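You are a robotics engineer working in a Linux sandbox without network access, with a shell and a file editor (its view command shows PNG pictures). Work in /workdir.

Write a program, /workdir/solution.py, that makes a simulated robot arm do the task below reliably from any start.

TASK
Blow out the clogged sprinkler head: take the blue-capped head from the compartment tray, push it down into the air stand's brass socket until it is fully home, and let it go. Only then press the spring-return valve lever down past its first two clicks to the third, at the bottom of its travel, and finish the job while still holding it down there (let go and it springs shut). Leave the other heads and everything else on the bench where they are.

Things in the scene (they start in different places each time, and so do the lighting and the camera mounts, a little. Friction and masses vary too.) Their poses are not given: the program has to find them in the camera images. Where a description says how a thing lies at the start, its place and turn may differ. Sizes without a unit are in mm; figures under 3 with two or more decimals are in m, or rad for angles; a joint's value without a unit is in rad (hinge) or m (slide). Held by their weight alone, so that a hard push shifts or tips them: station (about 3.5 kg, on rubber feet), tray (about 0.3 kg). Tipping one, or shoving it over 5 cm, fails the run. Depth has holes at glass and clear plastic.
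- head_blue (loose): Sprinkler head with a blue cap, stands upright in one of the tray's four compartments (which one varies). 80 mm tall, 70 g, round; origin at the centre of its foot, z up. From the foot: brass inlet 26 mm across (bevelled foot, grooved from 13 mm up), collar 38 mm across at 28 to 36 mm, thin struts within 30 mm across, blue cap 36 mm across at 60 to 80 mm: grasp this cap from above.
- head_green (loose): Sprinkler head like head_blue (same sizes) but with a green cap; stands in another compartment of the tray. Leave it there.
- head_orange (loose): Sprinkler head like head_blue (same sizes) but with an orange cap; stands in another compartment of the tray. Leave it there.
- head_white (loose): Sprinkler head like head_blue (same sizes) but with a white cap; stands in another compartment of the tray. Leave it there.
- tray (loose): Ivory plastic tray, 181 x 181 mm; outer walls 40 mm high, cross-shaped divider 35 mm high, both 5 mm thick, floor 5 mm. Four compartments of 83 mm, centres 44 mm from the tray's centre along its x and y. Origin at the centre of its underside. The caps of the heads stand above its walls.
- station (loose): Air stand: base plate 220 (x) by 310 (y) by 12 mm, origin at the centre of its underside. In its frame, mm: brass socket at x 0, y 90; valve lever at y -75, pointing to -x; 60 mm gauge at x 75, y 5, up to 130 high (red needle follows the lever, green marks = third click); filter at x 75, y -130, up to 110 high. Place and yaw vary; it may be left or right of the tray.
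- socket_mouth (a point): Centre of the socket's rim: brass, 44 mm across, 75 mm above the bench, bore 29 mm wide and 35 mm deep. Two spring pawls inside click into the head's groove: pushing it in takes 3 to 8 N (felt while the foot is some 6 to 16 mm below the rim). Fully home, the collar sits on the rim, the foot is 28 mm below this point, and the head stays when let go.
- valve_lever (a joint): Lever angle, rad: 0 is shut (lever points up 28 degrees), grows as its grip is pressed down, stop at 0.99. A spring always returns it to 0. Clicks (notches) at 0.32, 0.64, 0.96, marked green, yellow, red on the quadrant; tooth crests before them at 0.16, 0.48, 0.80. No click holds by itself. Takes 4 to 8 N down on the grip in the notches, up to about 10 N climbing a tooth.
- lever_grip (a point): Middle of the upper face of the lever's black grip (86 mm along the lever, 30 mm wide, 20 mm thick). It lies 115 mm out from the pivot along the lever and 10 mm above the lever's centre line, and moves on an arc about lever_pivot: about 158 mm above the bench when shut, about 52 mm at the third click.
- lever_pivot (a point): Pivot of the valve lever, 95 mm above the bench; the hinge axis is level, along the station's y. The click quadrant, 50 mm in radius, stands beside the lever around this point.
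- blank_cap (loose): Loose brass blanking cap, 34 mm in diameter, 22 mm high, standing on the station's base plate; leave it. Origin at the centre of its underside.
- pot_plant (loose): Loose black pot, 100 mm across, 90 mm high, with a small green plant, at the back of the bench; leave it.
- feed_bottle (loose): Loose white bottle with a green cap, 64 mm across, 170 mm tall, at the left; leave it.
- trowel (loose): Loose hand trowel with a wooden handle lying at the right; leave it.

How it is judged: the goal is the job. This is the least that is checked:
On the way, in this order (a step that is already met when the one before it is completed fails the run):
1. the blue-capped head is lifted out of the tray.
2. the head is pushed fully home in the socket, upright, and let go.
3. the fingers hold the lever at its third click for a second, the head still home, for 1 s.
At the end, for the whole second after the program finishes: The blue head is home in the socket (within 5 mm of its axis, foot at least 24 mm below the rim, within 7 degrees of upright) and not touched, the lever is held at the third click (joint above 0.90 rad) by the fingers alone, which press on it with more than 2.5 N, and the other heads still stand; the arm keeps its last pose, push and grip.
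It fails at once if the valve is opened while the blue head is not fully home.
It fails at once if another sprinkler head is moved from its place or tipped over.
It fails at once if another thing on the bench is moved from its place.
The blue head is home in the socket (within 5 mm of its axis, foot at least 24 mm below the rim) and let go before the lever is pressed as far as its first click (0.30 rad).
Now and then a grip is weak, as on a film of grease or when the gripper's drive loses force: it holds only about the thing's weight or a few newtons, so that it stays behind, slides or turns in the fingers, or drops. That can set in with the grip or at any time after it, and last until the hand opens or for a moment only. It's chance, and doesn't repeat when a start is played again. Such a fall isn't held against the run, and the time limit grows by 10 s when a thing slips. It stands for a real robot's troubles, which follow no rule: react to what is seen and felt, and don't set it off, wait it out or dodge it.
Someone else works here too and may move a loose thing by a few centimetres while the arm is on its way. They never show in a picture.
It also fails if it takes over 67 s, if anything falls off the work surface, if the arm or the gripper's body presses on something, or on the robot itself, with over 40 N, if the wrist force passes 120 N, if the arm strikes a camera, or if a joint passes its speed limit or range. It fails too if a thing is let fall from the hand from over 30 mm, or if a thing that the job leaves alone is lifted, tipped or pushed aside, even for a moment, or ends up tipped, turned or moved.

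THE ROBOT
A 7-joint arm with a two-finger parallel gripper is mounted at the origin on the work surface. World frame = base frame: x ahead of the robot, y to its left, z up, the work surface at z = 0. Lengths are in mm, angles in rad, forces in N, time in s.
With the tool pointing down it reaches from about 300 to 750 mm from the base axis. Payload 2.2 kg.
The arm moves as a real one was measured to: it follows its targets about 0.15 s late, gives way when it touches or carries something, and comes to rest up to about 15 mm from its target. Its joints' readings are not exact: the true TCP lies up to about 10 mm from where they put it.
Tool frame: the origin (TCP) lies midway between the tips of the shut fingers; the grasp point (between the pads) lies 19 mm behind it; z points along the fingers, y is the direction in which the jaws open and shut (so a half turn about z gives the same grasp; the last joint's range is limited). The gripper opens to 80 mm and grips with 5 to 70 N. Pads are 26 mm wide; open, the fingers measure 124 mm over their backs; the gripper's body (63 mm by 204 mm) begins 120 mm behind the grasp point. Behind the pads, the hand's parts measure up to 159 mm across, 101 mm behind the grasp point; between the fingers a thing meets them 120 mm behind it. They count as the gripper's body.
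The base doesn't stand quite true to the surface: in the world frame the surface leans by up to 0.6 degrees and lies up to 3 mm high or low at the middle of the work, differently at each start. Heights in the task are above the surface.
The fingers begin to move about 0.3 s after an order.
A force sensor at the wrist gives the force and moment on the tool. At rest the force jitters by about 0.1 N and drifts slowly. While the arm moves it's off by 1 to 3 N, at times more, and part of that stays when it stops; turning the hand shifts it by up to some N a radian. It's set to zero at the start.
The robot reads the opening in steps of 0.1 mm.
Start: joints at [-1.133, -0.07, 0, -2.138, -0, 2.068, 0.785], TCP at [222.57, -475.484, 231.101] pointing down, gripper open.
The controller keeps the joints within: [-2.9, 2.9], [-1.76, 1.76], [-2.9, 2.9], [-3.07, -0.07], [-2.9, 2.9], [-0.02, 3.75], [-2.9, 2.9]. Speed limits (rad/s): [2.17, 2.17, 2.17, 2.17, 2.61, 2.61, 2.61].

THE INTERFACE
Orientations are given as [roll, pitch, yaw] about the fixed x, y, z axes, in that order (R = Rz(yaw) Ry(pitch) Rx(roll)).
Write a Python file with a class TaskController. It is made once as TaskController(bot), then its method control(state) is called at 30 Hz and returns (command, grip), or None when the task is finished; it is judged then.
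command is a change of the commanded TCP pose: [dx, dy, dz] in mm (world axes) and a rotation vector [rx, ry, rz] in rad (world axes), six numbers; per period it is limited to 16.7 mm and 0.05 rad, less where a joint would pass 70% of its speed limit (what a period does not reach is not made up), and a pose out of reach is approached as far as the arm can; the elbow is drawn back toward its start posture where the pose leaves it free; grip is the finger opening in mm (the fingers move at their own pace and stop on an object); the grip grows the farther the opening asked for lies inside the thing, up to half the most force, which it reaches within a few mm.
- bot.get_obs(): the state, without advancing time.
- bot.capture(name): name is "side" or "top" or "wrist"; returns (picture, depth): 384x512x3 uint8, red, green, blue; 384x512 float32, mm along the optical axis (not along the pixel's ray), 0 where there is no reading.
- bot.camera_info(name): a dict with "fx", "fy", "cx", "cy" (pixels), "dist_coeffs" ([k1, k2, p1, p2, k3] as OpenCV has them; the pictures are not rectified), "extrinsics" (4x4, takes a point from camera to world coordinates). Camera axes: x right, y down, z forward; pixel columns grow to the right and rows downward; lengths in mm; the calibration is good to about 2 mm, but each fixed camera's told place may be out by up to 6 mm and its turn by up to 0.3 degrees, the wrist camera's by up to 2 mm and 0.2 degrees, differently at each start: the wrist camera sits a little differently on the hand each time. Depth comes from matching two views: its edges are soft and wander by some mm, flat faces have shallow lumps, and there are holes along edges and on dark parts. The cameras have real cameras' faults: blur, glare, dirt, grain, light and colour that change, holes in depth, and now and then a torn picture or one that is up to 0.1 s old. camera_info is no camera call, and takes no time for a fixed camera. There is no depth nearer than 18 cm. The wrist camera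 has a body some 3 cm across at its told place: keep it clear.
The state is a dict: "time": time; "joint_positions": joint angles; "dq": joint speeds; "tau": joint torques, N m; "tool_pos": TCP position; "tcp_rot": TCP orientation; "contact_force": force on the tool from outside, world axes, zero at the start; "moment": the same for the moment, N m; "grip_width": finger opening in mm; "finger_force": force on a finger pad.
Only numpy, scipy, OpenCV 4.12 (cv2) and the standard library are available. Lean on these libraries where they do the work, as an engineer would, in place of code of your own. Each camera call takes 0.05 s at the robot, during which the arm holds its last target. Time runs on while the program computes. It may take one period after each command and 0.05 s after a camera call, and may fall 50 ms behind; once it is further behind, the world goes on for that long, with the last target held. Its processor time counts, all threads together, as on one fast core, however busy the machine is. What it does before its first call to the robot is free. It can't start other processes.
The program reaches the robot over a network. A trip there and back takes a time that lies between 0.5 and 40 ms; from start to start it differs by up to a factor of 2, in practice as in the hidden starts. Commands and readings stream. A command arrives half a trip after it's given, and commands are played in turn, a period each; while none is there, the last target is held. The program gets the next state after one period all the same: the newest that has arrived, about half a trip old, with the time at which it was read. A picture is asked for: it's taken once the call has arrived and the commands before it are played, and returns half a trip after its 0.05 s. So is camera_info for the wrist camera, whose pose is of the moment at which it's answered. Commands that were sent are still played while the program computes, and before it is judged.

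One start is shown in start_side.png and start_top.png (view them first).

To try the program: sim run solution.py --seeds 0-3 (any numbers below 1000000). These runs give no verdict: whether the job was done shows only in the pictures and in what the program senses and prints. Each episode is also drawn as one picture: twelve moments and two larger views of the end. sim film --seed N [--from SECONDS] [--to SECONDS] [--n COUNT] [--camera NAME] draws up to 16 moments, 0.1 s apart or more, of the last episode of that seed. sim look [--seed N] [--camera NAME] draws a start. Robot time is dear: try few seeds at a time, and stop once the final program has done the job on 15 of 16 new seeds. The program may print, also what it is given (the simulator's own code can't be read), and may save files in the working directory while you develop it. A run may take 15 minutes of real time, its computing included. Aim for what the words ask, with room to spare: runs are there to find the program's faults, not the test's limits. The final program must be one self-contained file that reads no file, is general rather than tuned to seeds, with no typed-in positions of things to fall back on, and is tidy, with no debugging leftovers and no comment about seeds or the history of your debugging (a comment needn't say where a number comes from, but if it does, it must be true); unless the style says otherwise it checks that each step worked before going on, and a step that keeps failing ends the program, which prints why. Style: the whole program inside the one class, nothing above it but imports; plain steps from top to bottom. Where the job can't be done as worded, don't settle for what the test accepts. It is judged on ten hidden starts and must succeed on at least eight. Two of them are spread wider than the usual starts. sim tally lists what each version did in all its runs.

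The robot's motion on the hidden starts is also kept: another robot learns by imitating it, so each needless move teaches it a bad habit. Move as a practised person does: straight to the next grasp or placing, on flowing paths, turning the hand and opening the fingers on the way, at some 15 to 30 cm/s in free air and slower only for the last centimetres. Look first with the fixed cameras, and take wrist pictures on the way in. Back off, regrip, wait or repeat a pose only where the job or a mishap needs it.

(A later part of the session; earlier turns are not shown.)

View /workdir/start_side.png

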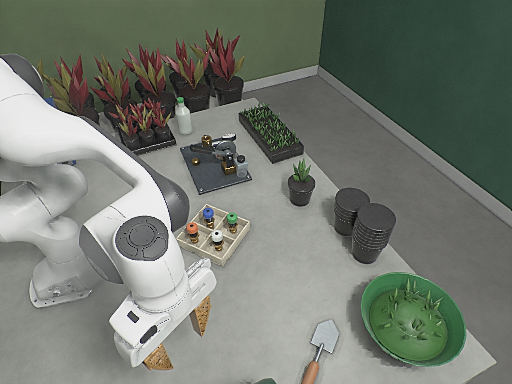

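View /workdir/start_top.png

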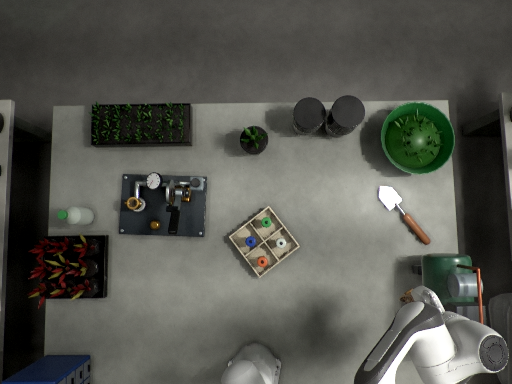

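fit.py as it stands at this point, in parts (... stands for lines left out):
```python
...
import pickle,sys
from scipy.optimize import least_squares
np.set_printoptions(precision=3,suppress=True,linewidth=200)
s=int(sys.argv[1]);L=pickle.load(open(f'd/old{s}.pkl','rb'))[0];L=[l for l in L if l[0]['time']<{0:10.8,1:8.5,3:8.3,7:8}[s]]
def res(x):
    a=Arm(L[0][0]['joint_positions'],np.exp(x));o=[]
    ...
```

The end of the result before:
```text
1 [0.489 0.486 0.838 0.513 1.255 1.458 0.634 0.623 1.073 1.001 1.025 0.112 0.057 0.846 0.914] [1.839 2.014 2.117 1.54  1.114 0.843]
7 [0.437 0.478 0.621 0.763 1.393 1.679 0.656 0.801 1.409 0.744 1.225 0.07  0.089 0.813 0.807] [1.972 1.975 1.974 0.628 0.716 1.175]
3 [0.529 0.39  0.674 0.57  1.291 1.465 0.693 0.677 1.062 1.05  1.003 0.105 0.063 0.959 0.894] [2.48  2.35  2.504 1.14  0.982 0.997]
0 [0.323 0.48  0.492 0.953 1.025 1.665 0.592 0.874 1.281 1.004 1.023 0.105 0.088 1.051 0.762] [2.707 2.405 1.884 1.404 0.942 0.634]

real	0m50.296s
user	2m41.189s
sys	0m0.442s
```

```bash
cd /workdir; cat > tune.py <<'E'
from arm import *
from solution import TaskController as B
from collections import deque
from multiprocessing import Pool
import sys
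np.set_printoptions(precision=2,suppress=True,linewidth=200)
class C(B):
    def __init__(s,a,o):
        s.level=Rot.identity();s._read(a.state());s.a=a;s.o=o
        s.ref_pos,s.ref_rot=s.pos.copy(),s.rot;s.velocity=np.zeros(3);s.spin=np.zeros(3);s.sent=deque([np.zeros(7)],maxlen=30);s.owed=0;s.hold=None
        s.sl=np.zeros(7);s.ff=np.zeros(6)
    def _step(s,*a,**k):
        c=B._step(s,*a,soft=True,**k);o=s.o;d=s._drift();s.d=d
        corr=np.repeat([o['ki'],o['kr']],3)*d
        J=fk(s.a.q)[2];U=np.repeat([1e3,1],3);Ji=np.linalg.pinv(J)
        s.sl=np.clip(s.sl+Ji@((c+o['fb']*corr)/U)/o['eps'],-1,1)
        K=1.2*np.diag([40,30,50,25,35,25,10.])+J.T@np.diag([560]*3+[13.5]*3)@J;D=np.diag([4,6,5,5,3,2,1.])+J.T@np.diag([37]*3+[2]*3)@J
        ff=U*(J@np.linalg.solve(K,o['ff']*np.array([.45,.45,.65,.7,1.25,1.55,.65])*s.sl))+o['kp']*d*[1,1,1,0,0,0]
        ff+=o['v']*(U*(J@np.linalg.solve(K,D@Ji@(c*30/U)))-.1*c*30)
        c=c+corr+ff-s.ff;s.ff=ff;return c
def trial(x):
    o,i=x;r=np.random.default_rng(i);a=Arm([0,0,0,-2.1,0,2.1,.785],np.load('d/par%d.npy'%[0,1,3,7][i%4]))
    sg=r.choice([-1,1]);p0=np.array([r.uniform(430,650),sg*r.uniform(100,300),55]);g=np.array([r.uniform(440,690),90-sg*r.uniform(120,320),125]);rot=B._hand_down(r.uniform(-.25,.25))
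    a.p=p0/1e3;a.R=rot.as_matrix();run=a.run;a.run=lambda T:0
    for k in range(60):a.cmd(np.zeros(6))
    a.run=run;a.q=a.qc.copy();a.hist=[(-1,a.qc),(0,a.qc)];c=C(a,o);W=[]
    def job():
        yield from c._move(p0+[0,0,150],rot,until=lambda:c.ref_pos[2]>127)
        yield from c._move(g+[0,0,70+60*(sg<0)],rot,until=lambda:c._away(g)<70)
        yield from c._move(g,rot,climb=130,until=lambda:c.pos[2]<g[2]+55)
        yield from c._move(g-[0,0,30],rot,climb=o['vz'],until=lambda:c.pos[2]<g[2])
    for u in job(): a.cmd(u);c._read(a.state());W.append(np.linalg.norm(c.d[:3]))
    return np.linalg.norm((c.pos+c.rot.apply([0,0,48])-g)[:2]),np.degrees((c.rot*rot.inv()).magnitude()),np.mean(W),np.max(W),a.t
if __name__=='__main__':
  base=dict(ki=.1,kr=.1,kp=0,ff=0,fb=0,eps=.004,v=0,vz=50)
  with Pool(4) as p:
    for o in eval(sys.argv[1]):
        R=np.array(p.map(trial,[({**base,**o},i) for i in range(32)]));print(o,'miss mean %.2f max %.2f'%(R[:,0].mean(),R[:,0].max()),R[:,1:].mean(0),flush=True)
E
time python3 tune.py "[{},dict(kr=.03),dict(kr=0),dict(kr=.03,ki=.15),dict(kr=.03,kp=.4),dict(ff=.9),dict(ff=.9,kr=.03),dict(ff=.9,v=1),dict(ff=.9,v=1,kr=.04),dict(ff=.9,v=1,kr=.04,fb=1),dict(ff=.8,v=1,kr=.06,fb=1,eps=.01),dict(ff=.9,v=1,kr=.04,fb=1,ki=.06),dict(ff=.9,v=1,kr=.04,eps=.01),dict(ff=.9,v=1,kr=.04,kp=.3),dict(v=1,kr=.03)]"
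```

```text
{} miss mean 1.45 max 3.12 [0.65 3.43 7.34 3.23]
{'kr': 0.03} miss mean 1.02 max 2.26 [1.42 3.38 7.32 3.24]
{'kr': 0} miss mean 1.20 max 1.96 [1.79 3.38 7.28 3.24]
{'kr': 0.03, 'ki': 0.15} miss mean 1.31 max 2.67 [1.44 3.61 7.51 3.23]
{'kr': 0.03, 'kp': 0.4} miss mean 1.02 max 1.90 [1.43 2.89 6.46 3.23]
{'ff': 0.9} miss mean 0.95 max 2.05 [0.34 2.76 6.18 3.26]
{'ff': 0.9, 'kr': 0.03} miss mean 0.91 max 1.69 [0.41 2.68 6.16 3.26]
{'ff': 0.9, 'v': 1} miss mean 1.18 max 2.75 [0.35 2.19 5.   3.24]
{'ff': 0.9, 'v': 1, 'kr': 0.04} miss mean 1.04 max 2.58 [0.3  2.13 4.98 3.24]
{'ff': 0.9, 'v': 1, 'kr': 0.04, 'fb': 1} miss mean 0.93 max 2.30 [0.29 2.08 4.96 3.25]
{'ff': 0.8, 'v': 1, 'kr': 0.06, 'fb': 1, 'eps': 0.01} miss mean 1.18 max 3.23 [0.41 2.22 5.22 3.24]
{'ff': 0.9, 'v': 1, 'kr': 0.04, 'fb': 1, 'ki': 0.06} miss mean 1.26 max 2.73 [0.29 2.03 4.48 3.23]
{'ff': 0.9, 'v': 1, 'kr': 0.04, 'eps': 0.01} miss mean 1.32 max 3.41 [0.47 2.22 4.96 3.24]
{'ff': 0.9, 'v': 1, 'kr': 0.04, 'kp': 0.3} miss mean 0.85 max 2.11 [0.3  1.79 4.33 3.24]
{'v': 1, 'kr': 0.03} miss mean 1.08 max 2.16 [1.5  3.23 8.58 3.21]

real	0m21.441s
user	1m16.715s
sys	0m0.190s
```

```bash
cd /workdir; sed -i 's/d=s._drift();s.d=d/d=s._drift();d[:3]+=np.cross(d[3:],[0,0,-48]);s.d=d/' tune.py; python3 tune.py "[dict(kr=.03),dict(kr=.03,kp=.4),dict(kr=.015,kp=.4),dict(kr=.03,kp=.4,ki=.13),dict(kr=.03,kp=.8,ki=.13),dict(kr=.03,kp=.8,ki=.18),dict(kr=.03,kp=1.2,ki=.18),dict(kr=.03,kp=.5,vz=40),dict(ff=.9,kr=.03,kp=.4),dict(ff=.9,kr=.03,kp=.5,eps=.002),dict(ff=.8,kr=.03,kp=.6,ki=.12,eps=.002)]"
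cat > v7.py <<'E'
from lib import *
R=[]
for s,k in((2,4),(2,15),(0,4),(1,4),(3,5),(1,6)):
    L,P,I,HE=pickle.load(open(f'd/old{s}.pkl','rb'));im=P[k][3][0];g=np.median(im[:150].reshape(-1,3),0) if k==4 or s==2 else np.median(P[4][3][0][:150].reshape(-1,3),0)
    f=cv2.blur(im,(3,3))*(128/g);b=(f[...,2]-f[...,:2].max(2))/(f.sum(2)+60)
    o=im[...,::-1].copy()
    for t,c in((.03,(0,0,255)),(.05,(0,255,255)),(.08,(0,255,0)),(.11,(255,255,0))):o[b>t]=c
    R.append(o)
cv2.imwrite('a.png',np.vstack([np.hstack(R[:3]),np.hstack(R[3:])]))
E
python3 v7.py
```

View /workdir/a.png

```text
{'kr': 0.03} miss mean 1.66 max 3.60 [1.41 3.62 7.92 3.24]
{'kr': 0.03, 'kp': 0.4} miss mean 1.00 max 1.99 [1.43 3.06 7.   3.24]
{'kr': 0.015, 'kp': 0.4} miss mean 0.93 max 1.84 [1.59 3.06 6.97 3.24]
{'kr': 0.03, 'kp': 0.4, 'ki': 0.13} miss mean 0.97 max 2.24 [1.44 3.05 6.93 3.23]
{'kr': 0.03, 'kp': 0.8, 'ki': 0.13} miss mean 0.91 max 3.36 [1.35 3.1  6.67 3.25]
{'kr': 0.03, 'kp': 0.8, 'ki': 0.18} miss mean 2.01 max 12.31 [1.34 3.96 8.26 3.25]
{'kr': 0.03, 'kp': 1.2, 'ki': 0.18} miss mean 18.12 max 97.29 [ 1.9   8.66 30.46  3.08]
{'kr': 0.03, 'kp': 0.5, 'vz': 40} miss mean 0.67 max 1.42 [1.31 2.94 6.78 3.33]
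{'ff': 0.9, 'kr': 0.03, 'kp': 0.4} miss mean 0.62 max 1.69 [0.43 2.12 5.2  3.25]
{'ff': 0.9, 'kr': 0.03, 'kp': 0.5, 'eps': 0.002} miss mean 0.75 max 2.09 [0.42 2.07 5.21 3.24]
{'ff': 0.8, 'kr': 0.03, 'kp': 0.6, 'ki': 0.12, 'eps': 0.002} miss mean 0.78 max 1.88 [0.51 2.15 5.26 3.24]
```

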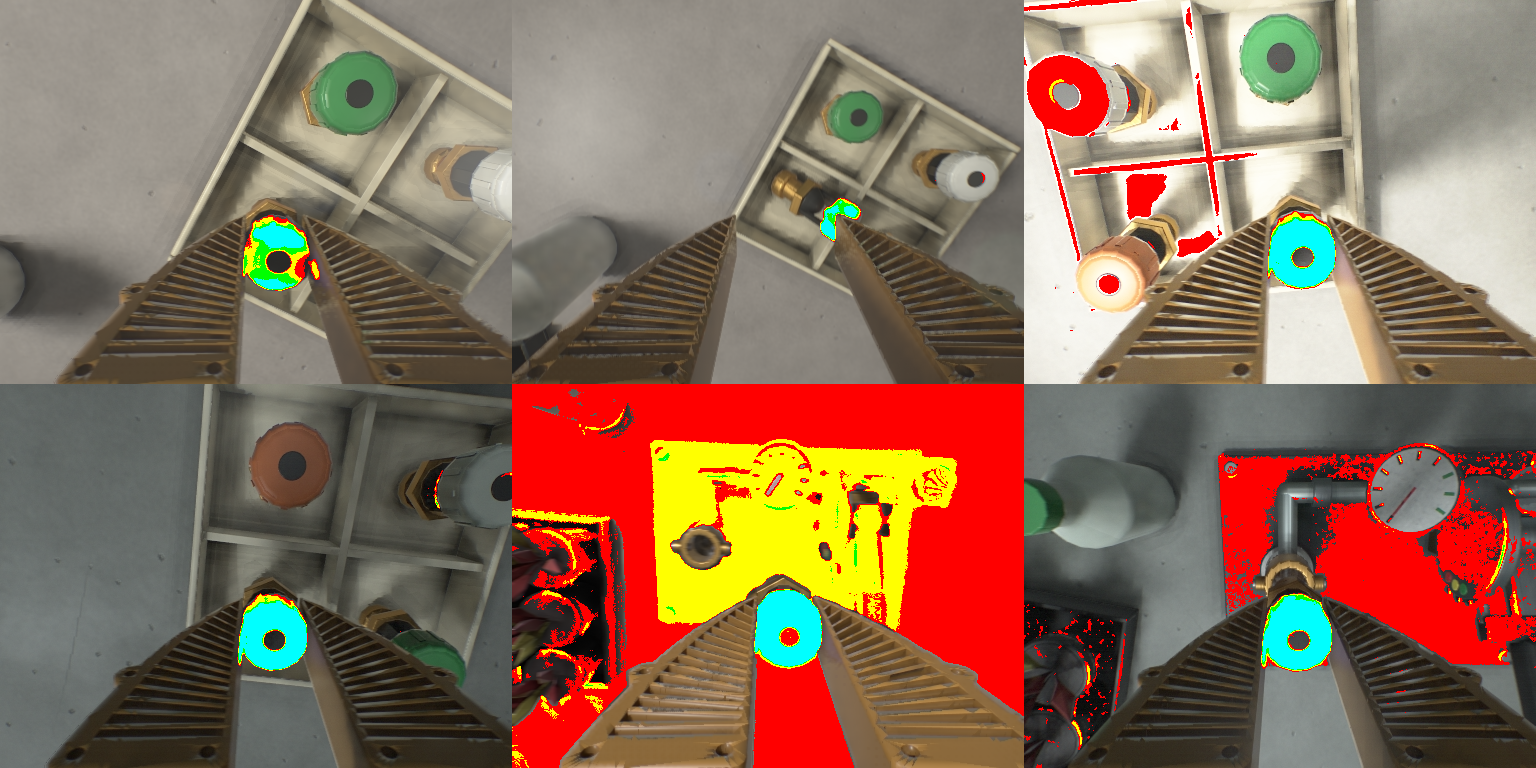

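```bash
cd /workdir; cat > ed.py <<'E'
import re
s=open('solution.py').read()
def method(name,new):
    global s
    m=re.search(r'(    @staticmethod\n)?    def %s\(.*?(?=\n    (def |@static|# ---)|\Z)'%name,s,re.S);assert m,name
    s=s[:m.start()]+(new.strip('\n')+'\n' if new else '')+s[m.end()+(0 if new else 1):]
def rep(a,b):
    global s
    assert s.count(a)==1,(s.count(a),a);s=s.replace(a,b)
def save(): open('solution.py','w').write(s)
E
cat > e1.py <<'E'
from ed import *
rep('''    UP = np.array([0.0, 0.0, 1.0])
''','''    UP = np.array([0.0, 0.0, 1.0])
    FIRM, SIDEWAYS, SOFT = np.eye(3), np.diag([1.0, 1.0, 0.0]), np.zeros((3, 3))    # where drift is corrected
''')
rep('for name in ("top", "wrist")}','for name in ("top", "side", "wrist")}')
rep('''        self.ref_pos, self.ref_rot = self.pos.copy(), self.rot
''','''        self.start_pos = self.pos
        self.ref_pos, self.ref_rot = self.pos, self.rot
''')
rep('''        self.opening = self.OPEN
        self.hold = None ''','''        self.last_drift = np.zeros(6)
        self.tare = self.force
        self.opening = self.OPEN
        self.hold = None ''')
method('_job','''
    def _job(self):
        self._survey()
        for _ in range(5):
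            try:
                if not self.head.upright:
                    yield from self._pick_fallen_head()
                    yield from self._stand_head_on_bench()
                yield from self._pick_head()
                if not self._head_in_socket():
                    yield from self._carry_head()
                yield from self._insert_head()
                yield from self._release_head()
            except LookupError as mishap:
                print(f"{self.time:.1f} s: {mishap}.")
                yield from self._find_head_again()
            if self._head_is_home():
                yield from self._press_lever()
                return
        raise RuntimeError("the head was not seated in five tries")
''')
rep('''                self.obstacles = view.points[(view.height > 25) & (view.height < 200)]
''','''                apart = np.linalg.norm((view.points - self.head.cap)[..., :2], axis=2) > 36
                self.obstacles = view.points[apart & (view.height > 18) & (view.height < 200)]
''')
method('_pick_head','''
    def _pick_head(self):
        """Come down over the cap, correcting from wrist pictures on the way, and grip it."""
        cap = self.head.cap
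        tall = self.obstacles[self.obstacles[:, 2] > cap[2] - self.GRASP_DEPTH]
        turn = max(np.radians(np.arange(-75, 76, 15)), key=lambda turn: -4 * abs(turn) + min(
            10, self._clearance(cap - self.GRASP_DEPTH * self.UP, self._hand_down(self.stand_yaw + turn), tall)))
        rot = self._hand_down(self.stand_yaw + turn)
        yield from self._travel(cap, rot, max(self._level_for(cap), min(self.ref_pos[2], self.TRAVEL_HEIGHT)),
                                until=lambda: self._way_down_is_clear(cap))

        seen = False
        for gap, climb in ((110, 160), (70, 130), (40, 90)):
            if gap > 40 and self.pos[2] < cap[2] + gap:
                continue
            yield from self._move(cap + 18 * self.UP, rot, climb=climb,
                                  until=lambda: self.pos[2] < cap[2] + gap and self._miss(cap) < gap - 25)
            head = self._find_head((yield from self._glance()))
            if head and head.upright:
                self.head, cap, seen = head, head.cap, True
        if not seen:
            raise LookupError("the head does not stand where it was")

        grasp = cap - self.GRASP_DEPTH * self.UP
        yield from self._move(cap + 22 * self.UP, rot, until=lambda: self._miss(grasp) < 7)
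        self.tare = self.force
        yield from self._move(grasp, rot, climb=80, until=lambda: self.pos[2] < grasp[2] + 10 or self._push() > 8)
        if self._push() > 8:
            raise LookupError("the fingers met something on the way to the cap")
        yield from self._grip(grasp, rot, -self.UP)
        self._measure_hold(self._look("wrist"))

    def _grip(self, pos, rot, axis):
        """Shut the fingers on the cap, and note how the head (axis: cap to foot) sits between them."""
        self.opening = self.SHUT
        yield from self._move(pos, rot, until=lambda: self.squeeze > 25 and self.width < 40, timeout=0.9)
        if not self.EMPTY < self.width < 42:
            raise LookupError("the fingers missed the cap")
        cap, axis = self.rot.inv().apply([self.head.cap - self.pos, axis])
        self.hold = SimpleNamespace(cap=cap * [1, 0, 1], turn=np.arctan2(axis[0], axis[2]))

    def _let_go(self):
        """Stop, take the load off and open the fingers."""
        self.opening, self.hold = self.OPEN, None
        rest = self.ref_pos if np.linalg.norm(self.velocity) > 100 else self.pos
        yield from self._move(rest, self.ref_rot, track=self.SOFT, until=lambda: self.width > 46)
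''')
method('_carry_head','''
    def _carry_head(self):
        """Lift the head clear of the others and bring it over the socket."""
        _, rot = self._pose_for_foot(self.socket)
        yield from self._travel(self.socket, rot, self._level_for(self.socket) + self._foot()[2],
                                until=lambda: self._away(self.socket) < 70)
        view = yield from self._glance()
        self._update_hold(view)
        if not self._update_socket(view):
            self._update_stand(view)
''')
method('_enter_socket','''
    def _insert_head(self):
        """Push the head into the socket; if its foot lands on the rim, lift it, look again and try beside."""
        entered = self._head_in_socket()
        for nudge in (0, 0, 4, -4, 8, -8):
            if entered or ((yield from self._line_up()) and (yield from self._enter_bore(nudge))):
                yield from self._push_home()
                self._update_hold(self._look("wrist"))
                if self._foot_depth() > 4:
                    return
            print(f"{self.time:.1f} s: the foot did not find the bore.")
            entered = False
            above, rot = self._pose_for_foot(self.socket + 32 * self.UP)
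            yield from self._move(np.r_[self.ref_pos[:2], above[2]], rot, until=lambda: self._foot_depth() < -26)
        raise RuntimeError("the head does not go into the socket")

    def _line_up(self):
        """Come down toward the socket, correcting from wrist pictures; tells whether its rim was seen."""
        seen = False
        for gap, miss, climb in ((52, 14, np.clip(-1.4 * self._foot_depth() - 45, 30, 150)), (28, 5, 55)):
            goal, rot = self._pose_for_foot(self.socket + 10 * self.UP)
            yield from self._move(goal, rot, climb=climb,
                                  until=lambda: self._foot_depth() > -gap and self._miss(self.socket) < miss)
            view = yield from self._glance()
            self._update_hold(view)
            seen = self._update_socket(view) or seen or (self._update_stand(view) and self._update_socket(view))
        return seen

    def _enter_bore(self, nudge):
        """Lower the foot through the rim, steering it sideways until the bore guides it."""
        mouth = self.socket + self._stand_axes().apply([nudge, 0, 0])
        pos, rot = self._pose_for_foot(mouth)
        yield from self._move(pos + 2 * self.UP, rot, climb=40, timeout=2.0,
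                              until=lambda: self._foot_depth() > -12 and self._miss(mouth) < 1.8)
        self.tare = self.force
        yield from self._move(pos - 25 * self.UP, rot, climb=35, track=self.SIDEWAYS, timeout=2.0,
                              until=lambda: self._foot_depth() > 5 or self._push() > 2.5)
        yield from self._move(pos - 25 * self.UP, rot, climb=12, track=self.SIDEWAYS, timeout=1.0,
                              until=lambda: self._foot_depth() > 5 or self._push() > 11)
        return self._foot_depth() > 5
''')
rep("climb=40, soft=True)\n            pushes","climb=40, track=self.SOFT)\n            pushes")
method('_release_head','''
    def _release_head(self):
        """Let go, and check on the way up that the head is home."""
        deep = self._foot_depth() > self.SEAT_DEPTH - 8
        yield from self._let_go()
        if deep:
            above = np.r_[self.ref_pos[:2], self._lever_point(0)[2] + 30]
            for rise in (58, 80, 105):
                yield from self._move(above, self.ref_rot, climb=170, until=lambda: self.pos[2] > self.socket[2] + rise)
                self.head = self._find_head((yield from self._glance())) or self.head
                if self._head_is_home():
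                    return
        raise LookupError("the head is not home")
''')
method('_find_head_again','')
method('_press_lever','''
    def _press_lever(self):
        """Bring the shut fingertips over the lever's grip and press it down; start again if they lose it."""
        self.opening = self.SHUT
        for _ in range(3):
            rot, start = self._hand_down(self.stand_yaw), self._lever_point(0)
            yield from self._travel(start, rot, start[2] + 30, until=lambda: self._away(start) < 15)
            yield from self._move(start + 10 * self.UP, rot, climb=40, until=lambda: self._miss(start) < 9)
            view = yield from self._glance()
            if not self._update_lever(view) and self._update_stand(view):
                self._update_lever(view)
            start = self._lever_point(0)
            yield from self._move(start + 8 * self.UP, rot, climb=60, until=lambda: self._miss(start) < 8)
            if (yield from self._hold_lever_down(rot)):
                return
            print(f"{self.time:.1f} s: the lever did not reach its stop.")
            yield from self._move(np.r_[self.pos[:2], start[2] + 30], rot, climb=150,
                                  until=lambda: self.pos[2] > start[2] + 15)
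        raise RuntimeError("the lever could not be held at its third click")

    def _hold_lever_down(self, rot):
        """Follow the grip's arc until the stop is felt at the right height, and stay there for over a second."""
        dip, bottom = self.LEVER_TRAVEL - self.LEVER_RISE, self._lever_point(self.LEVER_TRAVEL)[2]
        normal, hinge = self._stand_axes().apply([[-np.sin(dip), 0, np.cos(dip)], [0, 1, 0]])
        self.tare = self.force
        angle, held, deadline = 0.0, 0.0, self.time + 8
        while angle < 1.35 and self._push(normal) < 35 and self.pos[2] > bottom - 20 and self.time < deadline:
            rate = 0.75 if angle < 1 else np.clip(0.04 * (self.HOLD_FORCE - self._push(normal)), 0, 0.3)
            angle += rate * self.PERIOD
            yield self._step(self._lever_point(angle), rot, track=np.outer(hinge, hinge) * (angle < 1))
            at_stop = self.pos[2] < bottom + 5 and self._push(normal) > self.HOLD_FORCE - 3
            held = held + self.PERIOD if at_stop else 0.0
            if held > 1.3:
                return True
        return False

    # ---------------------------------------------------------------- after a mishap

    def _find_head_again(self):
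        """Let go and look for the head: under the hand, then with the fixed cameras, moving the arm aside if need be."""
        yield from self._let_go()
        rot = self._hand_down(self.stand_yaw)
        above = np.r_[self.ref_pos[:2], max(self.ref_pos[2], min(self.ref_pos[2] + 100, self._look_height()))]
        yield from self._move(above, self.ref_rot, until=lambda: self._arrived(above))
        head = self._find_head(self._look("wrist"))
        if head and head.upright:
            self.head = head
            return

        while not (head := head or self._find_head(self._look("top")) or self._find_head(self._look("side"))):
            away = self._away(self.start_pos)
            if away < 30:
                raise RuntimeError("the blue head is nowhere to be seen")
            yield from self._travel(self.start_pos, rot, self.start_pos[2],
                                    until=lambda: self._away(self.start_pos) < max(away - 120, 5))

        for _ in range(8):
            above = head.cap - rot.apply([45, 0, 0])        # leaves the head clear of the fingers in the picture
            above[2] = max(self._level_for(head.cap), self._level_for(above), head.cap[2] + 90)
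            yield from self._travel(above, rot, above[2], until=lambda: self._arrived(above))
            self.close_view = yield from self._glance()
            last, head = head, self._find_head(self.close_view) or head
            if head is not last and np.linalg.norm(head.cap - last.cap) < 3:
                self.head = head
                return
        raise RuntimeError("the blue head is not to be seen at rest from close by")

    def _pick_fallen_head(self):
        """Grip the cap of a lying or leaning head, the fingers slanting toward its foot as far as there is room."""
        view = self.close_view
        cap, axis = self._fit_head(view)
        self.head.cap = cap
        around = view.points[::2, ::2][abs(view.height[::2, ::2] - 100) < 84]
        around = around[(self._off_head(around, cap, axis) > 9) & (around[:, 2] < self.pos[2] - 15)]
        around = np.r_[around, self.obstacles[self.obstacles[:, 2] > cap[2] + 70]]
        side = 1 if axis[:2] @ cap[:2] > 0 else -1
        yaw = np.arctan2(side * axis[1], side * axis[0])
        grasps = []
        for slant in np.minimum(np.radians([45, 35, 25, 15]), np.arccos(-axis[2])):
            rot = self._hand_down(yaw, -side * slant)
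            pos = cap + rot.apply([0, 0, 8 - 10 * axis[2]])
            if 300 < np.linalg.norm((pos - rot.apply([0, 0, self.WRIST_LENGTH]))[:2]) < 730:
                grasps.append((min(self._clearance(pos, rot, around), 5) + slant, pos, rot))
        room, pos, rot = max(grasps, key=lambda grasp: grasp[0], default=(-np.inf, None, None))
        if room < -10:
            raise RuntimeError("the head has fallen where the fingers cannot reach it")

        level = self.ref_pos[2]
        yield from self._travel(pos, rot, level, until=lambda: self._arrived(np.r_[pos[:2], level], rot))
        self.tare = self.force
        for gap, climb in ((45, 140), (3, 50)):
            yield from self._move(pos, rot, climb=climb, until=lambda: self.pos[2] < pos[2] + gap or self._push() > 6)
        if self.pos[2] > pos[2] + 8:
            raise LookupError("the fingers met something on the way to the fallen head")
        yield from self._grip(pos, rot, axis)

    def _stand_head_on_bench(self):
        """Swing the held head upright over the nearest free spot, set it down and withdraw."""
        bench = self.close_view.plane[2]
        spots = [np.array([reach * np.cos(bearing), reach * np.sin(bearing), bench])
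                 for reach in range(360, 600, 40) for bearing in np.arange(-0.8, 0.81, 0.08)]
        for spot in sorted(spots, key=self._away):
            pos, rot = self._pose_for_foot(spot, np.arctan2(spot[1], spot[0]) + np.pi / 2)
            off_plate = (abs(self._stand_axes().inv().apply(spot - self.socket) + self.SOCKET)[:2] > [150, 195]).any()
            free = np.linalg.norm((self.obstacles - spot)[:, :2], axis=1).min() > 65
            if off_plate and free and self._clearance(pos, rot, self.obstacles) > 25:
                break
        else:
            raise RuntimeError("there is no room to stand the head up")

        level = max(self._level_for(spot), self.head.cap[2] + 30) + self.CAP_MIDDLE
        yield from self._travel(pos, self._hand_down(np.arctan2(spot[1], spot[0]) + 0.8), level,
                                until=lambda: self.ref_pos[2] > level - 5 and self._away(pos) < 40)
        yield from self._travel(pos, rot, level, until=lambda: self._arrived(np.r_[pos[:2], level], rot))
        yield from self._move(pos, rot, climb=130, until=lambda: self.pos[2] < pos[2] + 50)
        yield from self._move(pos, rot, climb=35, until=lambda: self.pos[2] < pos[2] + 16)
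        self.tare = self.force
        yield from self._move(pos - 25 * self.UP, rot, climb=22, track=self.SIDEWAYS,
                              until=lambda: self._push() > 3, timeout=2.5)
        cap = self.pos + self.rot.apply(self.hold.cap)
        self.head = SimpleNamespace(cap=cap, height=self.CAP_MIDDLE, upright=True)
        yield from self._let_go()
        above = cap + 100 * self.UP
        yield from self._move(above, rot, climb=150, until=lambda: self.pos[2] > cap[2] + 35)
        rot = self._hand_down(self.stand_yaw)
        above[2] = max(above[2], self._level_for(cap))
        yield from self._move(above, rot, until=lambda: self._arrived(above, rot))
''')
rep("    TRAVEL_HEIGHT = 215.0\n","    TRAVEL_HEIGHT, WRIST_LENGTH = 215.0, 312.0\n")
method('_pose_for_foot','''
    def _pose_for_foot(self, place, yaw=None):
        """Hand pose that holds the head upright with its foot at a place."""
        rot = self._hand_down(self.stand_yaw if yaw is None else yaw, self.hold.turn)
        return place - rot.apply(self._foot()), rot
''')
method('_in_socket','''
    def _head_in_socket(self):
        offset = self.head.cap - self.socket
        return self.head.upright and np.linalg.norm(offset[:2]) < 12 and 30 < offset[2] < self.CAP_MIDDLE - 3

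    def _head_is_home(self):
        return self.head.upright and abs(self.head.height - self.CAP_MIDDLE + self.SEAT_DEPTH - self.RIM_HEIGHT) < 3

    def _off_head(self, points, cap, axis):
        """Signed distance of points from a head (axis: cap to foot) made of inlet, collar, struts and cap."""
        along = (points - cap) @ axis
        across = np.linalg.norm(points - cap - along[:, None] * axis, axis=1)
        middle, half, radius = np.array([[14, 32, 48, 70], [14, 4, 12, 10], [13, 18, 13, 18]])[..., None]
        gaps = np.array([abs(self.CAP_MIDDLE - along - middle) - half, across - radius])
        return (np.linalg.norm(np.maximum(gaps, 0), axis=0) + np.minimum(gaps.max(axis=0), 0)).min(axis=0)

    def _clearance(self, pos, rot, points):
        """Room between points and the outline of the open fingers, gripper, camera and wrist at a pose."""
        x, y, back = ((pos - points) @ rot.as_matrix()).T
        half_x = np.interp(back, [0, 110, 120, 160, 165, 400], [13, 22, 32, 32, 90, 110])
        half_y = np.interp(back, [0, 38, 120, 135, 400], [3, 22, 40, 73, 100]) + self.OPEN / 2
        return np.max([abs(x) - half_x, abs(y) - half_y, -back, back - 400], axis=0).min(initial=np.inf)
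''')
method('_level_for','''
    def _level_for(self, goal):
        """Height that clears everything on the way to a goal."""
        return self._highest_on_way(goal) + 35

    def _look_height(self):
        """TCP height that clears a head standing under the hand."""
        return self.socket[2] + (105 if self._away(self.socket) < 60 else 60)
''')
method('_way_down_is_clear','''
    def _way_down_is_clear(self, goal):
        away = self._away(goal)
        return away < 15 or (away < 120 and self._highest_on_way(goal) < goal[2] + 30)
''')
method('_away','''
    def _away(self, goal):
        """Level distance from the reference to a goal."""
        return np.linalg.norm((goal - self.ref_pos)[:2])
''')
method('_miss','''
    def _miss(self, goal):
        """Level distance from the held head's foot, or else the fingertips, to a goal."""
        return np.linalg.norm((goal - self.pos - self._overhang())[:2])

    def _arrived(self, goal, rot=None):
        return np.linalg.norm(goal - self.pos) < 6 and (rot is None or (rot * self.rot.inv()).magnitude() < 0.1)
''')
method('_foot_depth','''
    def _overhang(self):
        """From the fingertips to the held head's foot, in world axes."""
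        return self.rot.apply(self._foot()) if self.hold else np.zeros(3)

    def _foot_depth(self):
        return (self.socket - self.pos - self._overhang())[2]
''')
method('_step','''
    def _travel(self, goal, rot, level, until):
        """Rise toward a level and, once clear of what is near, curve over to above a goal."""
        near = self.ref_pos + self._limit((goal - self.ref_pos) * [1, 1, 0], 60)
        clear = min(self._highest_on_way(near * [1, 1, 0]) - self._overhang()[2] - 5, level - 10)
        yield from self._move(np.r_[self.ref_pos[:2], level], self.ref_rot, until=lambda: self.ref_pos[2] > clear)
        yield from self._move(np.r_[goal[:2], level], rot, until)

    def _step(self, goal, rot, climb=SPEED, track=FIRM):
        """Advance the reference pose by a period and correct the arm's drift from it."""
        if self.hold and self.width < self.EMPTY:
            raise LookupError("the head slipped out of the fingers")
        gap = goal - self.ref_pos
        wanted = np.r_[self._approach(gap[:2], self.SPEED, self.BRAKE), self._approach(gap[2:], climb, self.BRAKE)]
        self.velocity += self._limit(self._limit(wanted, self.SPEED) - self.velocity, self.ACCEL * self.PERIOD)
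        wanted = self._approach((rot * self.ref_rot.inv()).as_rotvec(), 0.9, 2.0)
        self.spin += self._limit(wanted - self.spin, 3.0 * self.PERIOD)

        drift = self._drift()
        correction = np.r_[track @ (0.1 * drift + 0.4 * (drift - self.last_drift))[:3], 0.03 * track[2, 2] * drift[3:]]
        duration = self.PERIOD + self.owed
        self.last_drift, self.owed = drift, 0.0
        return self._advance(duration) + correction
''')
rep('''        return np.r_[self.ref_pos - self.pos, (self.ref_rot * self.rot.inv()).as_rotvec()] - lag
''','''        turn = (self.ref_rot * self.rot.inv()).as_rotvec() - lag[3:]
        return np.r_[self.ref_pos - self.pos - lag[:3] + np.cross(turn, self._overhang()), turn]
''')
rep('''        return SimpleNamespace(points=points, height=height, plane=plane, pose=pose, eye=pose[:3, 3],
                               rays=cv2.transform(camera.rays, pose[:3, :3]),
                               blue=blue - np.maximum(red, green) > 0.11 * light,
''','''        return SimpleNamespace(close=name == "wrist", points=points, local=local, height=height, plane=plane,
                               eye=pose[:3, 3], rays=cv2.transform(camera.rays, pose[:3, :3]),
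                               blueness=(blue - np.maximum(red, green)) / light,
''')
method('_blue_blobs','''
    @staticmethod
    def _blue_blobs(view):
        """Masks of the largest blue patches above the bench and the stand's plate, filled to their convex outlines."""
        blueness = np.where(view.height < 16, 0, view.blueness)
        blue = blueness > np.clip(0.45 * cv2.blur(blueness, (5, 5)).max(), 0.05, 0.11)
        outlines, _ = cv2.findContours(blue.astype(np.uint8), cv2.RETR_EXTERNAL, cv2.CHAIN_APPROX_SIMPLE)
        for outline in sorted(outlines, key=cv2.contourArea, reverse=True)[:12]:
            yield cv2.fillConvexPoly(np.zeros(blue.shape, np.uint8), cv2.convexHull(outline), 1) > 0
''')
method('_find_head','''
    def _find_head(self, view):
        """The middle of the blue cap, its height over the bench and whether the head is upright; or None."""
        for blob in self._blue_blobs(view):
            points = view.points[blob & (view.height > 16) & (view.height < 190)]
            if len(points) < max(25, blob.sum() / 3):
                continue
            if 10 < np.percentile(np.linalg.norm((points - points.mean(axis=0))[:, :2], axis=1), 80) < 22:
                top = np.percentile(points[:, 2], 60)
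                cap = self._at_level(view, view.rays[blob].mean(axis=0), top - self.CAP_TOP + self.CAP_MIDDLE)
                face = points[np.linalg.norm((points - cap)[:, :2], axis=1) < 12, 2]
                flat = np.sum(abs(face - top) < 1.8) > 0.8 * len(face)
                return SimpleNamespace(cap=cap, height=cap[2] - view.plane @ [*cap[:2], 1],
                                       upright=flat or not view.close)
        return None

    def _fit_head(self, view):
        """Middle of the cap and axis (cap to foot) of a fallen head, by fitting its shape to a close view."""
        def axis(bearing, rise):
            return np.array([np.cos(bearing) * np.cos(rise), np.sin(bearing) * np.cos(rise), np.sin(rise)])

        def gaps(pose):
            return self._off_head(points, pose[:3], axis(*pose[3:]))

        cap = self.head.cap - 6 * self.UP
        near = (np.linalg.norm(view.points - cap, axis=2) < 80) & (view.height > 14)
        points = view.points[near & (view.brass | (view.blueness > 0.06))][::3].astype(float)
        if len(points) < 60:
            raise LookupError("too little of the fallen head shows")
        guesses = [np.r_[cap, bearing, rise] for bearing in np.arange(0, 6.2, 0.2) for rise in np.arange(-1.4, 0.5, 0.2)]
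        guess = min(guesses, key=lambda pose: np.minimum(abs(gaps(pose)), 6).sum())
        pose = least_squares(gaps, guess, loss="cauchy", f_scale=1.5, x_scale=[1, 1, 1, 0.02, 0.02]).x
        return pose[:3], axis(*pose[3:])
''')
method('_held_cap_ray','''
    def _find_dot(self, view):
        """Pixel of the dark dot on top of the cap between the fingers, or None."""
        eye, rays = self.hand_eye[:3, 3], cv2.transform(self.cameras["wrist"].rays, self.hand_eye[:3, :3])
        spot = eye[:2] + rays[..., :2] / rays[..., 2:] * (-32 - eye[2])
        left, top, width, height = cv2.boundingRect(cv2.inRange(spot, (-24, -6), (24, 6)))
        template = (np.hypot(*np.mgrid[-18:19, -18:19]) > 11.5).astype(np.float32)
        window = view.blueness[top - 18:top + height + 18, left - 18:left + width + 18]
        _, match, _, (column, row) = cv2.minMaxLoc(cv2.matchTemplate(window, template, cv2.TM_CCOEFF_NORMED))
        self.match = match
        return (top + row, left + column) if match > 0.55 else None
''')
method('_measure_grasp','''
    def _measure_hold(self, view):
        """Measure where the cap sits in the fingers, while the head still stands at a known height."""
        if dot := self._find_dot(view):
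            rise = self.CAP_TOP - self.CAP_MIDDLE
            top = self._at_level(view, view.rays[dot], view.plane[2] + self.head.height + rise)
            self.hold.cap = self.rot.inv().apply(top - rise * self.UP - self.pos)
''')
method('_update_hold','''
    def _update_hold(self, view):
        """Follow a head that has slid along the fingers (its dot moves) or turned in them (its outline moves)."""
        dot = self._find_dot(view)
        if not dot:
            return
        eye, ray = self.hand_eye[:3, 3], self.hand_eye[:3, :3] @ self.cameras["wrist"].rays[dot]
        turns = self.hold.turn + np.radians(np.r_[0, -30:31])
        axes = np.c_[np.sin(turns), 0 * turns, np.cos(turns)]
        rise = (self.CAP_TOP - self.CAP_MIDDLE) * axes
        caps = eye + ray * (self.hold.cap[0] - rise[:, :1] - eye[0]) / ray[0] + rise

        best = 0
        points = cv2.transform(view.local, self.hand_eye[:3]) - caps[0].astype(np.float32)
        body = points[cv2.inRange(points, (-20, -6, 0), (60, 6, self.CAP_MIDDLE + 8)) > 0] + caps[0] - eye
        if len(body) > 50 and (self.pos + self.rot.apply(caps[0]))[2] - self.socket[2] > self.CAP_MIDDLE + 15:
            edges = np.array([caps + along * axes + radius * np.cross([0, 1, 0], axes) - eye
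                              for along, radius in ((10, 17), (42, 17.5), (67, 13))])
            errors = abs((edges[..., 0] / edges[..., 2]).max(axis=0) - np.sort(body[:, 0] / body[:, 2])[-5])
            self.dbg = (errors[0], np.degrees(turns[errors.argmin()]))
            if errors[0] > 0.016:
                best = errors.argmin()
        self.hold = SimpleNamespace(cap=caps[best], turn=turns[best])
''')
save()
w=open('wrap.txt').read()
w=w.replace("_measure_grasp","_measure_hold").replace("lambda s,r:s.hold)","lambda s,r:(s.hold.cap,round(float(np.degrees(s.hold.turn)),1),round(getattr(s,'match',0),2),'%.3f %.1f'%getattr(s,'dbg',(0,0))))")+"_tr('_fit_head',lambda s,r:r)\n"
open('wrap.txt','w').write(w)
E
python3 e1.py && ./go.sh 0-2; python3 lg.py 0 3 12 3
```

```text
seed 0: stopped at 0.12 s: the program stopped with an error, or used up its computing time (0.12 s, 0.06 s of it while the program computed)
  peaks (forces smoothed over 0.04 s; joint_speed as a share of its limit): {'wrist_N': 0.05, 'joint_speed': 0.0}
  printed:
    Traceback (most recent call last):
      File "/workdir/dbg.py", line 742, in control
        r=_Base.control(s,st)
      File "/workdir/dbg.py", line 57, in control
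        return next(self.steps), self.opening
               ~~~~^^^^^^^^^^^^
      File "/workdir/dbg.py", line 67, in _job
        self._survey()
        ~~~~~~~~~~~~^^
      File "/workdir/dbg.py", line 89, in _survey
        view = self._look("top")
      File "/workdir/dbg.py", line 753, in _look
        t=s.time;v=_Base._look(s,n);s.PICS.append((n,t,s.time,s.RAW,v.pose,v.plane));return v
                                                                    ^^^^^^
    AttributeError: 'types.SimpleNamespace' object has no attribute 'pose'. Did you mean: 'close'?
seed 1: stopped at 0.10 s: the program stopped with an error, or used up its computing time (0.1 s, 0.05 s of it while the program computed)
  peaks (forces smoothed over 0.04 s; joint_speed as a share of its limit): {'wrist_N': 0.06, 'joint_speed': 0.0}
  printed:
    Traceback (most recent call last):
      File "/workdir/dbg.py", line 742, in control
        r=_Base.control(s,st)
      File "/workdir/dbg.py", line 57, in control
        return next(self.steps), self.opening
               ~~~~^^^^^^^^^^^^
      File "/workdir/dbg.py", line 67, in _job
        self._survey()
        ~~~~~~~~~~~~^^
      File "/workdir/dbg.py", line 89, in _survey
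        view = self._look("top")
      File "/workdir/dbg.py", line 753, in _look
        t=s.time;v=_Base._look(s,n);s.PICS.append((n,t,s.time,s.RAW,v.pose,v.plane));return v
                                                                    ^^^^^^
    AttributeError: 'types.SimpleNamespace' object has no attribute 'pose'. Did you mean: 'close'?
seed 2: stopped at 0.11 s: the program stopped with an error, or used up its computing time (0.11 s, 0.05 s of it while the program computed)
  peaks (forces smoothed over 0.04 s; joint_speed as a share of its limit): {'wrist_N': 0.04, 'joint_speed': 0.0}
  printed:
    Traceback (most recent call last):
      File "/workdir/dbg.py", line 742, in control
        r=_Base.control(s,st)
      File "/workdir/dbg.py", line 57, in control
        return next(self.steps), self.opening
               ~~~~^^^^^^^^^^^^
      File "/workdir/dbg.py", line 67, in _job
        self._survey()
        ~~~~~~~~~~~~^^
      File "/workdir/dbg.py", line 89, in _survey
        view = self._look("top")
      File "/workdir/dbg.py", line 753, in _look
        t=s.time;v=_Base._look(s,n);s.PICS.append((n,t,s.time,s.RAW,v.pose,v.plane));return v
                                                                    ^^^^^^
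    AttributeError: 'types.SimpleNamespace' object has no attribute 'pose'. Did you mean: 'close'?
3 run
3.06 [404.0 143.2 215.6] [-17.7 -39.8  11.8] [ 1.4  1.0 -0.4] F [-0.6 -0.1  1.3] 58.0 0 _pick_head:98
3.16 [412.3 165.7 212.3] [-15.1 -36.4  23.4] [ 1.3  0.9 -0.3] F [-1.2 -0.0  0.4] 58.0 0 _pick_head:98
3.26 [419.4 185.0 203.1] [-13.0 -33.3  30.1] [ 0.9  0.7 -0.3] F [-0.2  0.3  1.3] 58.0 0 _pick_head:98
3.36 [425.2 201.5 187.9] [-12.1 -33.1  34.9] [ 0.4  0.6 -0.2] F [-1.0 -0.8 -0.1] 58.0 0 _pick_head:99/_glance:324
3.51 [432.7 222.7 161.8] [ -9.2 -23.0  26.8] [-0.0  0.6 -0.1] F [-0.2  1.1 -1.4] 58.0 0 _pick_head:98
3.61 [437.3 234.2 146.3] [ -8.3 -16.8  30.2] [ 0.0  0.7 -0.1] F [-0.9  0.4 -1.5] 58.0 0 _pick_head:98
3.76 [443.3 246.8 125.3] [-2.0 -4.0 18.8] [ 0.1  0.6 -0.1] F [-0.7  0.4  0.1] 58.0 0 _pick_head:98
3.86 [445.9 250.0 113.6] [ 1.7 -0.4 20.0] [ 0.2  0.5 -0.1] F [-0.7  0.1 -0.4] 58.0 0 _pick_head:104
4.02 [448.4 251.7  99.7] [ 4.4  1.1 14.1] [ 0.3  0.4 -0.2] F [-1.0  0.4  0.1] 58.0 0 _pick_head:104
4.12 [448.5 252.2  92.8] [ 4.6  1.5 15.2] [ 0.3  0.1 -0.1] F [-0.3 -0.7  0.3] 58.0 0 _pick_head:104
4.22 [447.1 252.4  85.1] [ 3.3  1.7 15.2] [ 0.3 -0.3 -0.1] F [-0.6 -0.6  0.6] 58.0 0 _pick_head:104
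4.32 [445.3 252.0  77.1] [ 1.5  1.3 12.2] [ 0.3 -0.7 -0.1] F [-1.0  0.0 -0.1] 58.0 0 _pick_head:104
4.42 [443.9 251.1  69.7] [0.1 0.5 7.7] [ 0.3 -1.1 -0.0] F [-1.7  0.2 -0.3] 58.0 0 _pick_head:108
4.52 [443.6 250.4  64.5] [-0.2 -0.3  3.8] [ 0.3 -1.4 -0.0] F [-1.1 -0.2 -0.6] 58.0 0 _pick_head:108
4.62 [444.1 250.2  62.0] [ 0.3 -0.4  1.8] [ 0.4 -1.5 -0.0] F [-1.1 -0.4 -0.3] 58.0 0 _pick_head:108
4.72 [444.9 250.2  61.3] [ 1.1 -0.5  1.3] [ 0.4 -1.7 -0.0] F [-1.0 -0.2 -0.0] 58.0 0 _pick_head:108
4.82 [445.1 250.2  60.9] [ 1.3 -0.5  1.0] [ 0.3 -1.7 -0.0] F [-1.0 -0.1 -0.0] 51.8 0 _pick_head:108
4.92 [445.1 250.0  60.6] [ 1.3 -0.7  0.6] [ 0.2 -1.8  0.0] F [-0.9 -0.0  0.1] 42.3 0 _pick_head:108
5.02 [445.1 249.8  60.2] [ 1.3 -0.9 -0.5] [ 0.1 -1.8  0.1] F [-1.2 -0.1  1.5] 32.6 35 _carry_head:116
5.17 [445.7 249.8  60.1] [ 1.9 -0.9 -7.5] [ 0.1 -1.9  0.1] F [-2.1 -0.6  5.0] 32.6 35 _carry_head:116
5.27 [445.7 250.0  60.4] [  1.9  -0.7 -21.3] [ 0.1 -1.9  0.0] F [-1.1 -0.6 -0.2] 32.6 35 _carry_head:116
5.37 [446.6 251.2  62.6] [  2.8   0.6 -40.0] [ 0.4 -2.0 -0.6] F [-1.6 -0.4 -2.2] 32.6 35 _carry_head:116
5.47 [451.3 254.4  73.3] [  7.6   3.7 -50.3] [ 1.2 -2.6 -1.2] F [-1.6 -0.2 -2.7] 32.6 35 _carry_head:116
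5.57 [455.0 255.4  94.4] [ 10.7   5.3 -46.7] [ 1.4 -2.8 -1.3] F [-1.0 -0.7 -1.2] 32.6 35 _carry_head:117
5.67 [455.1 254.3 121.1] [  6.6   9.5 -35.6] [ 1.1 -2.8 -1.1] F [0.5 0.3 0.4] 32.6 35 _carry_head:117
5.77 [451.9 250.8 145.4] [ -5.1  16.3 -24.5] [ 0.7 -2.6 -0.8] F [-0.6  0.1  0.4] 32.6 35 _carry_head:117
5.87 [450.7 242.3 163.7] [-18.4  22.5 -15.2] [ 0.3 -2.4 -0.5] F [-1.8  0.1  0.2] 32.6 35 _carry_head:117
5.97 [455.6 228.2 176.3] [-28.0  26.1  -6.0] [ 0.1 -2.2 -0.3] F [-0.9  0.5  1.2] 32.6 35 _carry_head:117
6.07 [465.9 211.4 183.4] [-33.3  28.4   2.5] [ 0.2 -2.0 -0.2] F [-1.5  1.0  0.4] 32.6 35 _carry_head:117
6.17 [478.9 193.3 185.7] [-36.2  29.7   5.6] [ 0.3 -1.9 -0.2] F [-2.0 -0.6  0.7] 32.6 35 _carry_head:117
6.27 [493.8 176.1 183.5] [-37.2  31.8   3.7] [ 0.6 -1.7 -0.2] F [-2.5 -0.9 -0.5] 32.6 35 _carry_head:117
6.37 [510.3 160.0 180.3] [-36.5  35.1   0.5] [ 0.8 -1.4 -0.1] F [-1.7 -0.5 -1.3] 32.6 35 _carry_head:117
6.47 [527.9 144.0 178.5] [-34.7  38.4  -1.2] [ 1.0 -1.2 -0.1] F [-1.8 -0.4 -1.1] 32.6 35 _carry_head:117
6.57 [545.7 126.6 178.4] [-32.7  40.4  -1.3] [ 1.1 -1.1 -0.1] F [-2.0 -0.8 -1.1] 32.6 35 _carry_head:117
6.67 [562.8 107.6 179.0] [-31.5  40.7  -0.7] [ 1.1 -1.1 -0.1] F [ 0.3 -0.1 -0.9] 32.6 35 _carry_head:117
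6.77 [579.0  87.5 179.6] [-31.1  40.0  -0.1] [ 1.0 -1.1 -0.1] F [-0.9 -0.4 -1.1] 32.6 35 _carry_head:117
6.87 [594.6  67.3 180.0] [-31.1  38.7   0.2] [ 0.9 -1.1 -0.1] F [-0.7 -0.1  0.6] 32.6 35 _carry_head:117
6.97 [609.9  47.3 180.1] [-29.2  35.0   0.4] [ 0.7 -1.2 -0.1] F [-1.0 -0.2 -0.5] 32.6 35 _carry_head:117
7.07 [624.8  28.1 180.0] [-31.8  37.3   1.6] [ 0.6 -1.2 -0.0] F [-1.2 -0.6 -0.1] 32.6 35 _enter_socket:129
7.22 [644.6   3.9 179.1] [-21.7  24.9   6.6] [ 0.3 -1.2  0.1] F [-1.1  0.1 -0.8] 32.6 35 _enter_socket:129
7.32 [655.5  -8.3 177.1] [-16.8  20.1  10.3] [ 0.2 -1.1  0.1] F [-0.4  0.1  0.0] 32.6 35 _enter_socket:129
7.42 [665.0 -18.8 171.6] [-11.4  14.6   8.3] [ 0.0 -1.0  0.2] F [-1.3 -0.4 -0.0] 32.6 35 _enter_socket:129
7.52 [672.1 -26.0 164.3] [-6.6 10.4  2.6] [-0.0 -0.8  0.2] F [-0.6 -0.5 -1.2] 32.6 35 _enter_socket:129
7.67 [679.6 -31.9 158.7] [-1.5  7.5  1.6] [-0.1 -0.7  0.1] F [-1.0 -0.1 -1.7] 32.6 35 _enter_socket:129
7.77 [682.2 -34.0 158.8] [1.0 5.8 7.7] [-0.1 -0.8  0.1] F [-0.8  0.1 -0.4] 32.6 35 _enter_socket:130
7.87 [682.5 -35.8 157.4] [ 1.1  4.1 12.2] [-0.1 -0.7  0.1] F [-0.8 -0.1  0.1] 32.6 35 _enter_socket:130
7.97 [681.2 -37.3 152.9] [-0.0  2.6 15.4] [-0.1 -0.3  0.1] F [-1.0 -0.2 -0.2] 32.6 35 _enter_socket:136
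8.12 [678.4 -38.4 142.7] [-2.8  1.5  6.7] [-0.1  0.6  0.0] F [-1.3 -0.2 -0.7] 32.6 35 _enter_socket:136
8.22 [677.6 -38.4 138.3] [-3.5  1.4  2.9] [-0.1  0.8  0.0] F [-1.2 -0.1 -0.8] 32.6 35 _enter_socket:136
8.32 [679.0 -38.5 136.7] [-2.1  1.3  1.5] [-0.1  0.5 -0.0] F [-1.2 -0.8 -0.3] 32.6 35 _enter_socket:136
8.43 [681.4 -38.7 135.7] [0.3 1.1 2.7] [-0.1 -0.0 -0.0] F [-1.1 -0.3 -0.3] 32.6 35 _enter_socket:138
8.53 [683.2 -38.9 134.0] [2.1 0.9 4.9] [-0.2 -0.5 -0.0] F [-1.0  0.2 -0.5] 32.6 35 _enter_socket:138
8.62 [683.8 -39.0 130.6] [2.7 0.8 5.6] [-0.2 -0.9 -0.0] F [-0.8 -0.9 -0.8] 32.6 35 _enter_socket:138
8.72 [684.6 -39.3 129.8] [3.4 0.5 4.1] [-0.2 -1.3 -0.0] F [-1.0 -0.1  4.6] 32.6 35 _enter_socket:145
8.82 [684.5 -39.4 129.8] [ 3.3  0.4 -3.6] [-0.3 -1.5 -0.0] F [-1.5  0.4  4.2] 32.6 35 _enter_socket:145
8.93 [683.7 -39.5 130.1] [  2.5   0.3 -14.0] [-0.3 -1.6  0.0] F [-1.2 -0.3  0.1] 32.6 35 _enter_socket:145
9.03 [683.9 -40.0 132.4] [  2.8  -0.2 -19.4] [-0.4 -1.7  0.1] F [-1.1 -0.4 -1.2] 32.6 35 _enter_socket:145
9.12 [685.9 -40.4 139.3] [  4.7  -0.6 -17.4] [-0.5 -2.3  0.1] F [-0.8 -0.3 -0.7] 32.6 35 _enter_socket:145
9.22 [687.7 -40.6 148.0] [  6.6  -0.8 -11.3] [-0.6 -2.9  0.1] F [-1.0 -0.4 -1.0] 32.6 35 _enter_socket:145
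9.32 [686.3 -40.5 154.5] [ 5.1 -0.7 -5.9] [-0.6 -2.9  0.1] F [-0.5 -0.1 -0.3] 32.6 35 _enter_socket:145
9.47 [681.7 -40.2 158.7] [ 0.6 -0.4 -0.2] [-0.5 -2.3  0.1] F [-1.1 -0.4 -0.4] 32.6 35 _enter_socket:130
9.57 [680.3 -40.1 158.9] [-0.9 -0.4  6.1] [-0.5 -2.1  0.1] F [-0.6 -0.3 -0.9] 32.6 35 _enter_socket:130
9.68 [678.8 -40.0 158.3] [-2.4 -0.3 11.4] [-0.5 -1.8  0.1] F [-0.9 -0.6 -0.1] 32.6 35 _enter_socket:130
9.78 [677.8 -40.0 155.7] [-3.5 -0.3 14.8] [-0.5 -1.5  0.1] F [-0.9 -0.2 -0.1] 32.6 35 _enter_socket:130
9.93 [675.2 -39.9 146.0] [-6.0 -0.0 11.0] [-0.4 -0.7  0.1] F [-0.8  0.1 -0.8] 32.6 35 _enter_socket:136
10.03 [673.1 -39.8 138.8] [-8.0  0.1  3.9] [-0.4 -0.1  0.1] F [-1.2  0.7 -2.1] 32.6 35 _enter_socket:136
10.12 [672.0 -39.8 134.9] [-9.1  0.2 -0.1] [-0.4  0.3  0.1] F [-0.8  0.2 -1.6] 32.6 35 _enter_socket:136
10.22 [672.3 -39.8 134.8] [-8.8  0.2 -0.2] [-0.4  0.2  0.1] F [-1.5  0.2 -0.7] 32.6 35 _enter_socket:136
10.32 [674.6 -39.9 136.1] [-6.5  0.1  1.2] [-0.4 -0.1  0.1] F [-0.7 -0.2 -0.4] 32.6 35 _enter_socket:136
10.43 [676.8 -40.0 136.8] [-4.3 -0.1  1.8] [-0.4 -0.5  0.1] F [-0.8 -0.1 -0.5] 32.6 35 _enter_socket:136
10.53 [678.7 -40.2 136.4] [-2.4 -0.2  1.5] [-0.5 -0.8  0.1] F [-1.1 -0.2 -0.5] 32.6 35 _enter_socket:136
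10.62 [680.0 -40.2 135.4] [-1.1 -0.2  2.6] [-0.5 -1.0  0.1] F [-0.8 -0.3 -0.6] 32.6 35 _enter_socket:138
10.72 [680.9 -40.3 134.4] [-0.2 -0.3  5.6] [-0.5 -1.2  0.2] F [-0.9 -0.4 -0.4] 32.6 35 _enter_socket:138
10.82 [681.5 -40.3 132.4] [ 0.3 -0.4  7.6] [-0.5 -1.2  0.2] F [-1.1 -0.7 -0.4] 32.6 35 _enter_socket:138
10.93 [681.9 -40.4 128.8] [ 0.8 -0.4  8.0] [-0.5 -1.2  0.2] F [-1.5 -1.0  0.7] 32.6 35 _enter_socket:138
11.03 [681.0 -41.2 125.1] [-0.2 -1.3  7.2] [-0.6 -0.9  0.2] F [-2.0 -1.2 -0.1] 32.6 35 _enter_socket:140
11.12 [681.6 -42.2 122.0] [ 0.4 -2.2  8.2] [-0.7 -0.9  0.2] F [-2.3 -1.3  3.6] 32.6 35 _push_home:154
11.22 [681.8 -42.2 121.3] [ 0.7 -2.3 11.5] [-0.7 -0.9  0.2] F [-2.6 -1.0  4.7] 32.6 35 _push_home:154
11.32 [681.8 -42.2 120.0] [ 0.7 -2.3 14.2] [-0.7 -0.9  0.2] F [-3.1 -0.7  4.4] 32.6 35 _push_home:154
11.43 [681.6 -42.2 115.6] [ 0.5 -2.2 13.8] [-0.7 -0.7  0.2] F [-2.4 -1.0  1.4] 32.6 35 _push_home:154
11.53 [681.7 -42.0 108.6] [ 0.5 -2.0 10.8] [-0.6 -0.6  0.2] F [-2.2  1.3 -1.1] 32.6 35 _push_home:154
11.62 [681.7 -41.3 102.0] [ 0.5 -1.3  8.2] [-0.6 -0.5  0.3] F [-7.3  1.0 17.0] 32.6 35 _push_home:154
11.72 [682.1 -41.2 102.3] [ 0.9 -1.2 12.5] [-0.6 -0.6  0.3] F [-3.8 -0.1  6.7] 32.6 35 _push_home:154
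11.82 [682.0 -41.2 102.1] [ 0.8 -1.2 16.3] [-0.6 -0.6  0.3] F [-4.7  0.3 10.6] 32.6 35 _push_home:154
11.93 [681.9 -41.2 101.9] [ 0.8 -1.2 20.1] [-0.6 -0.6  0.3] F [-5.7  0.4 14.4] 32.6 35 _push_home:154
```

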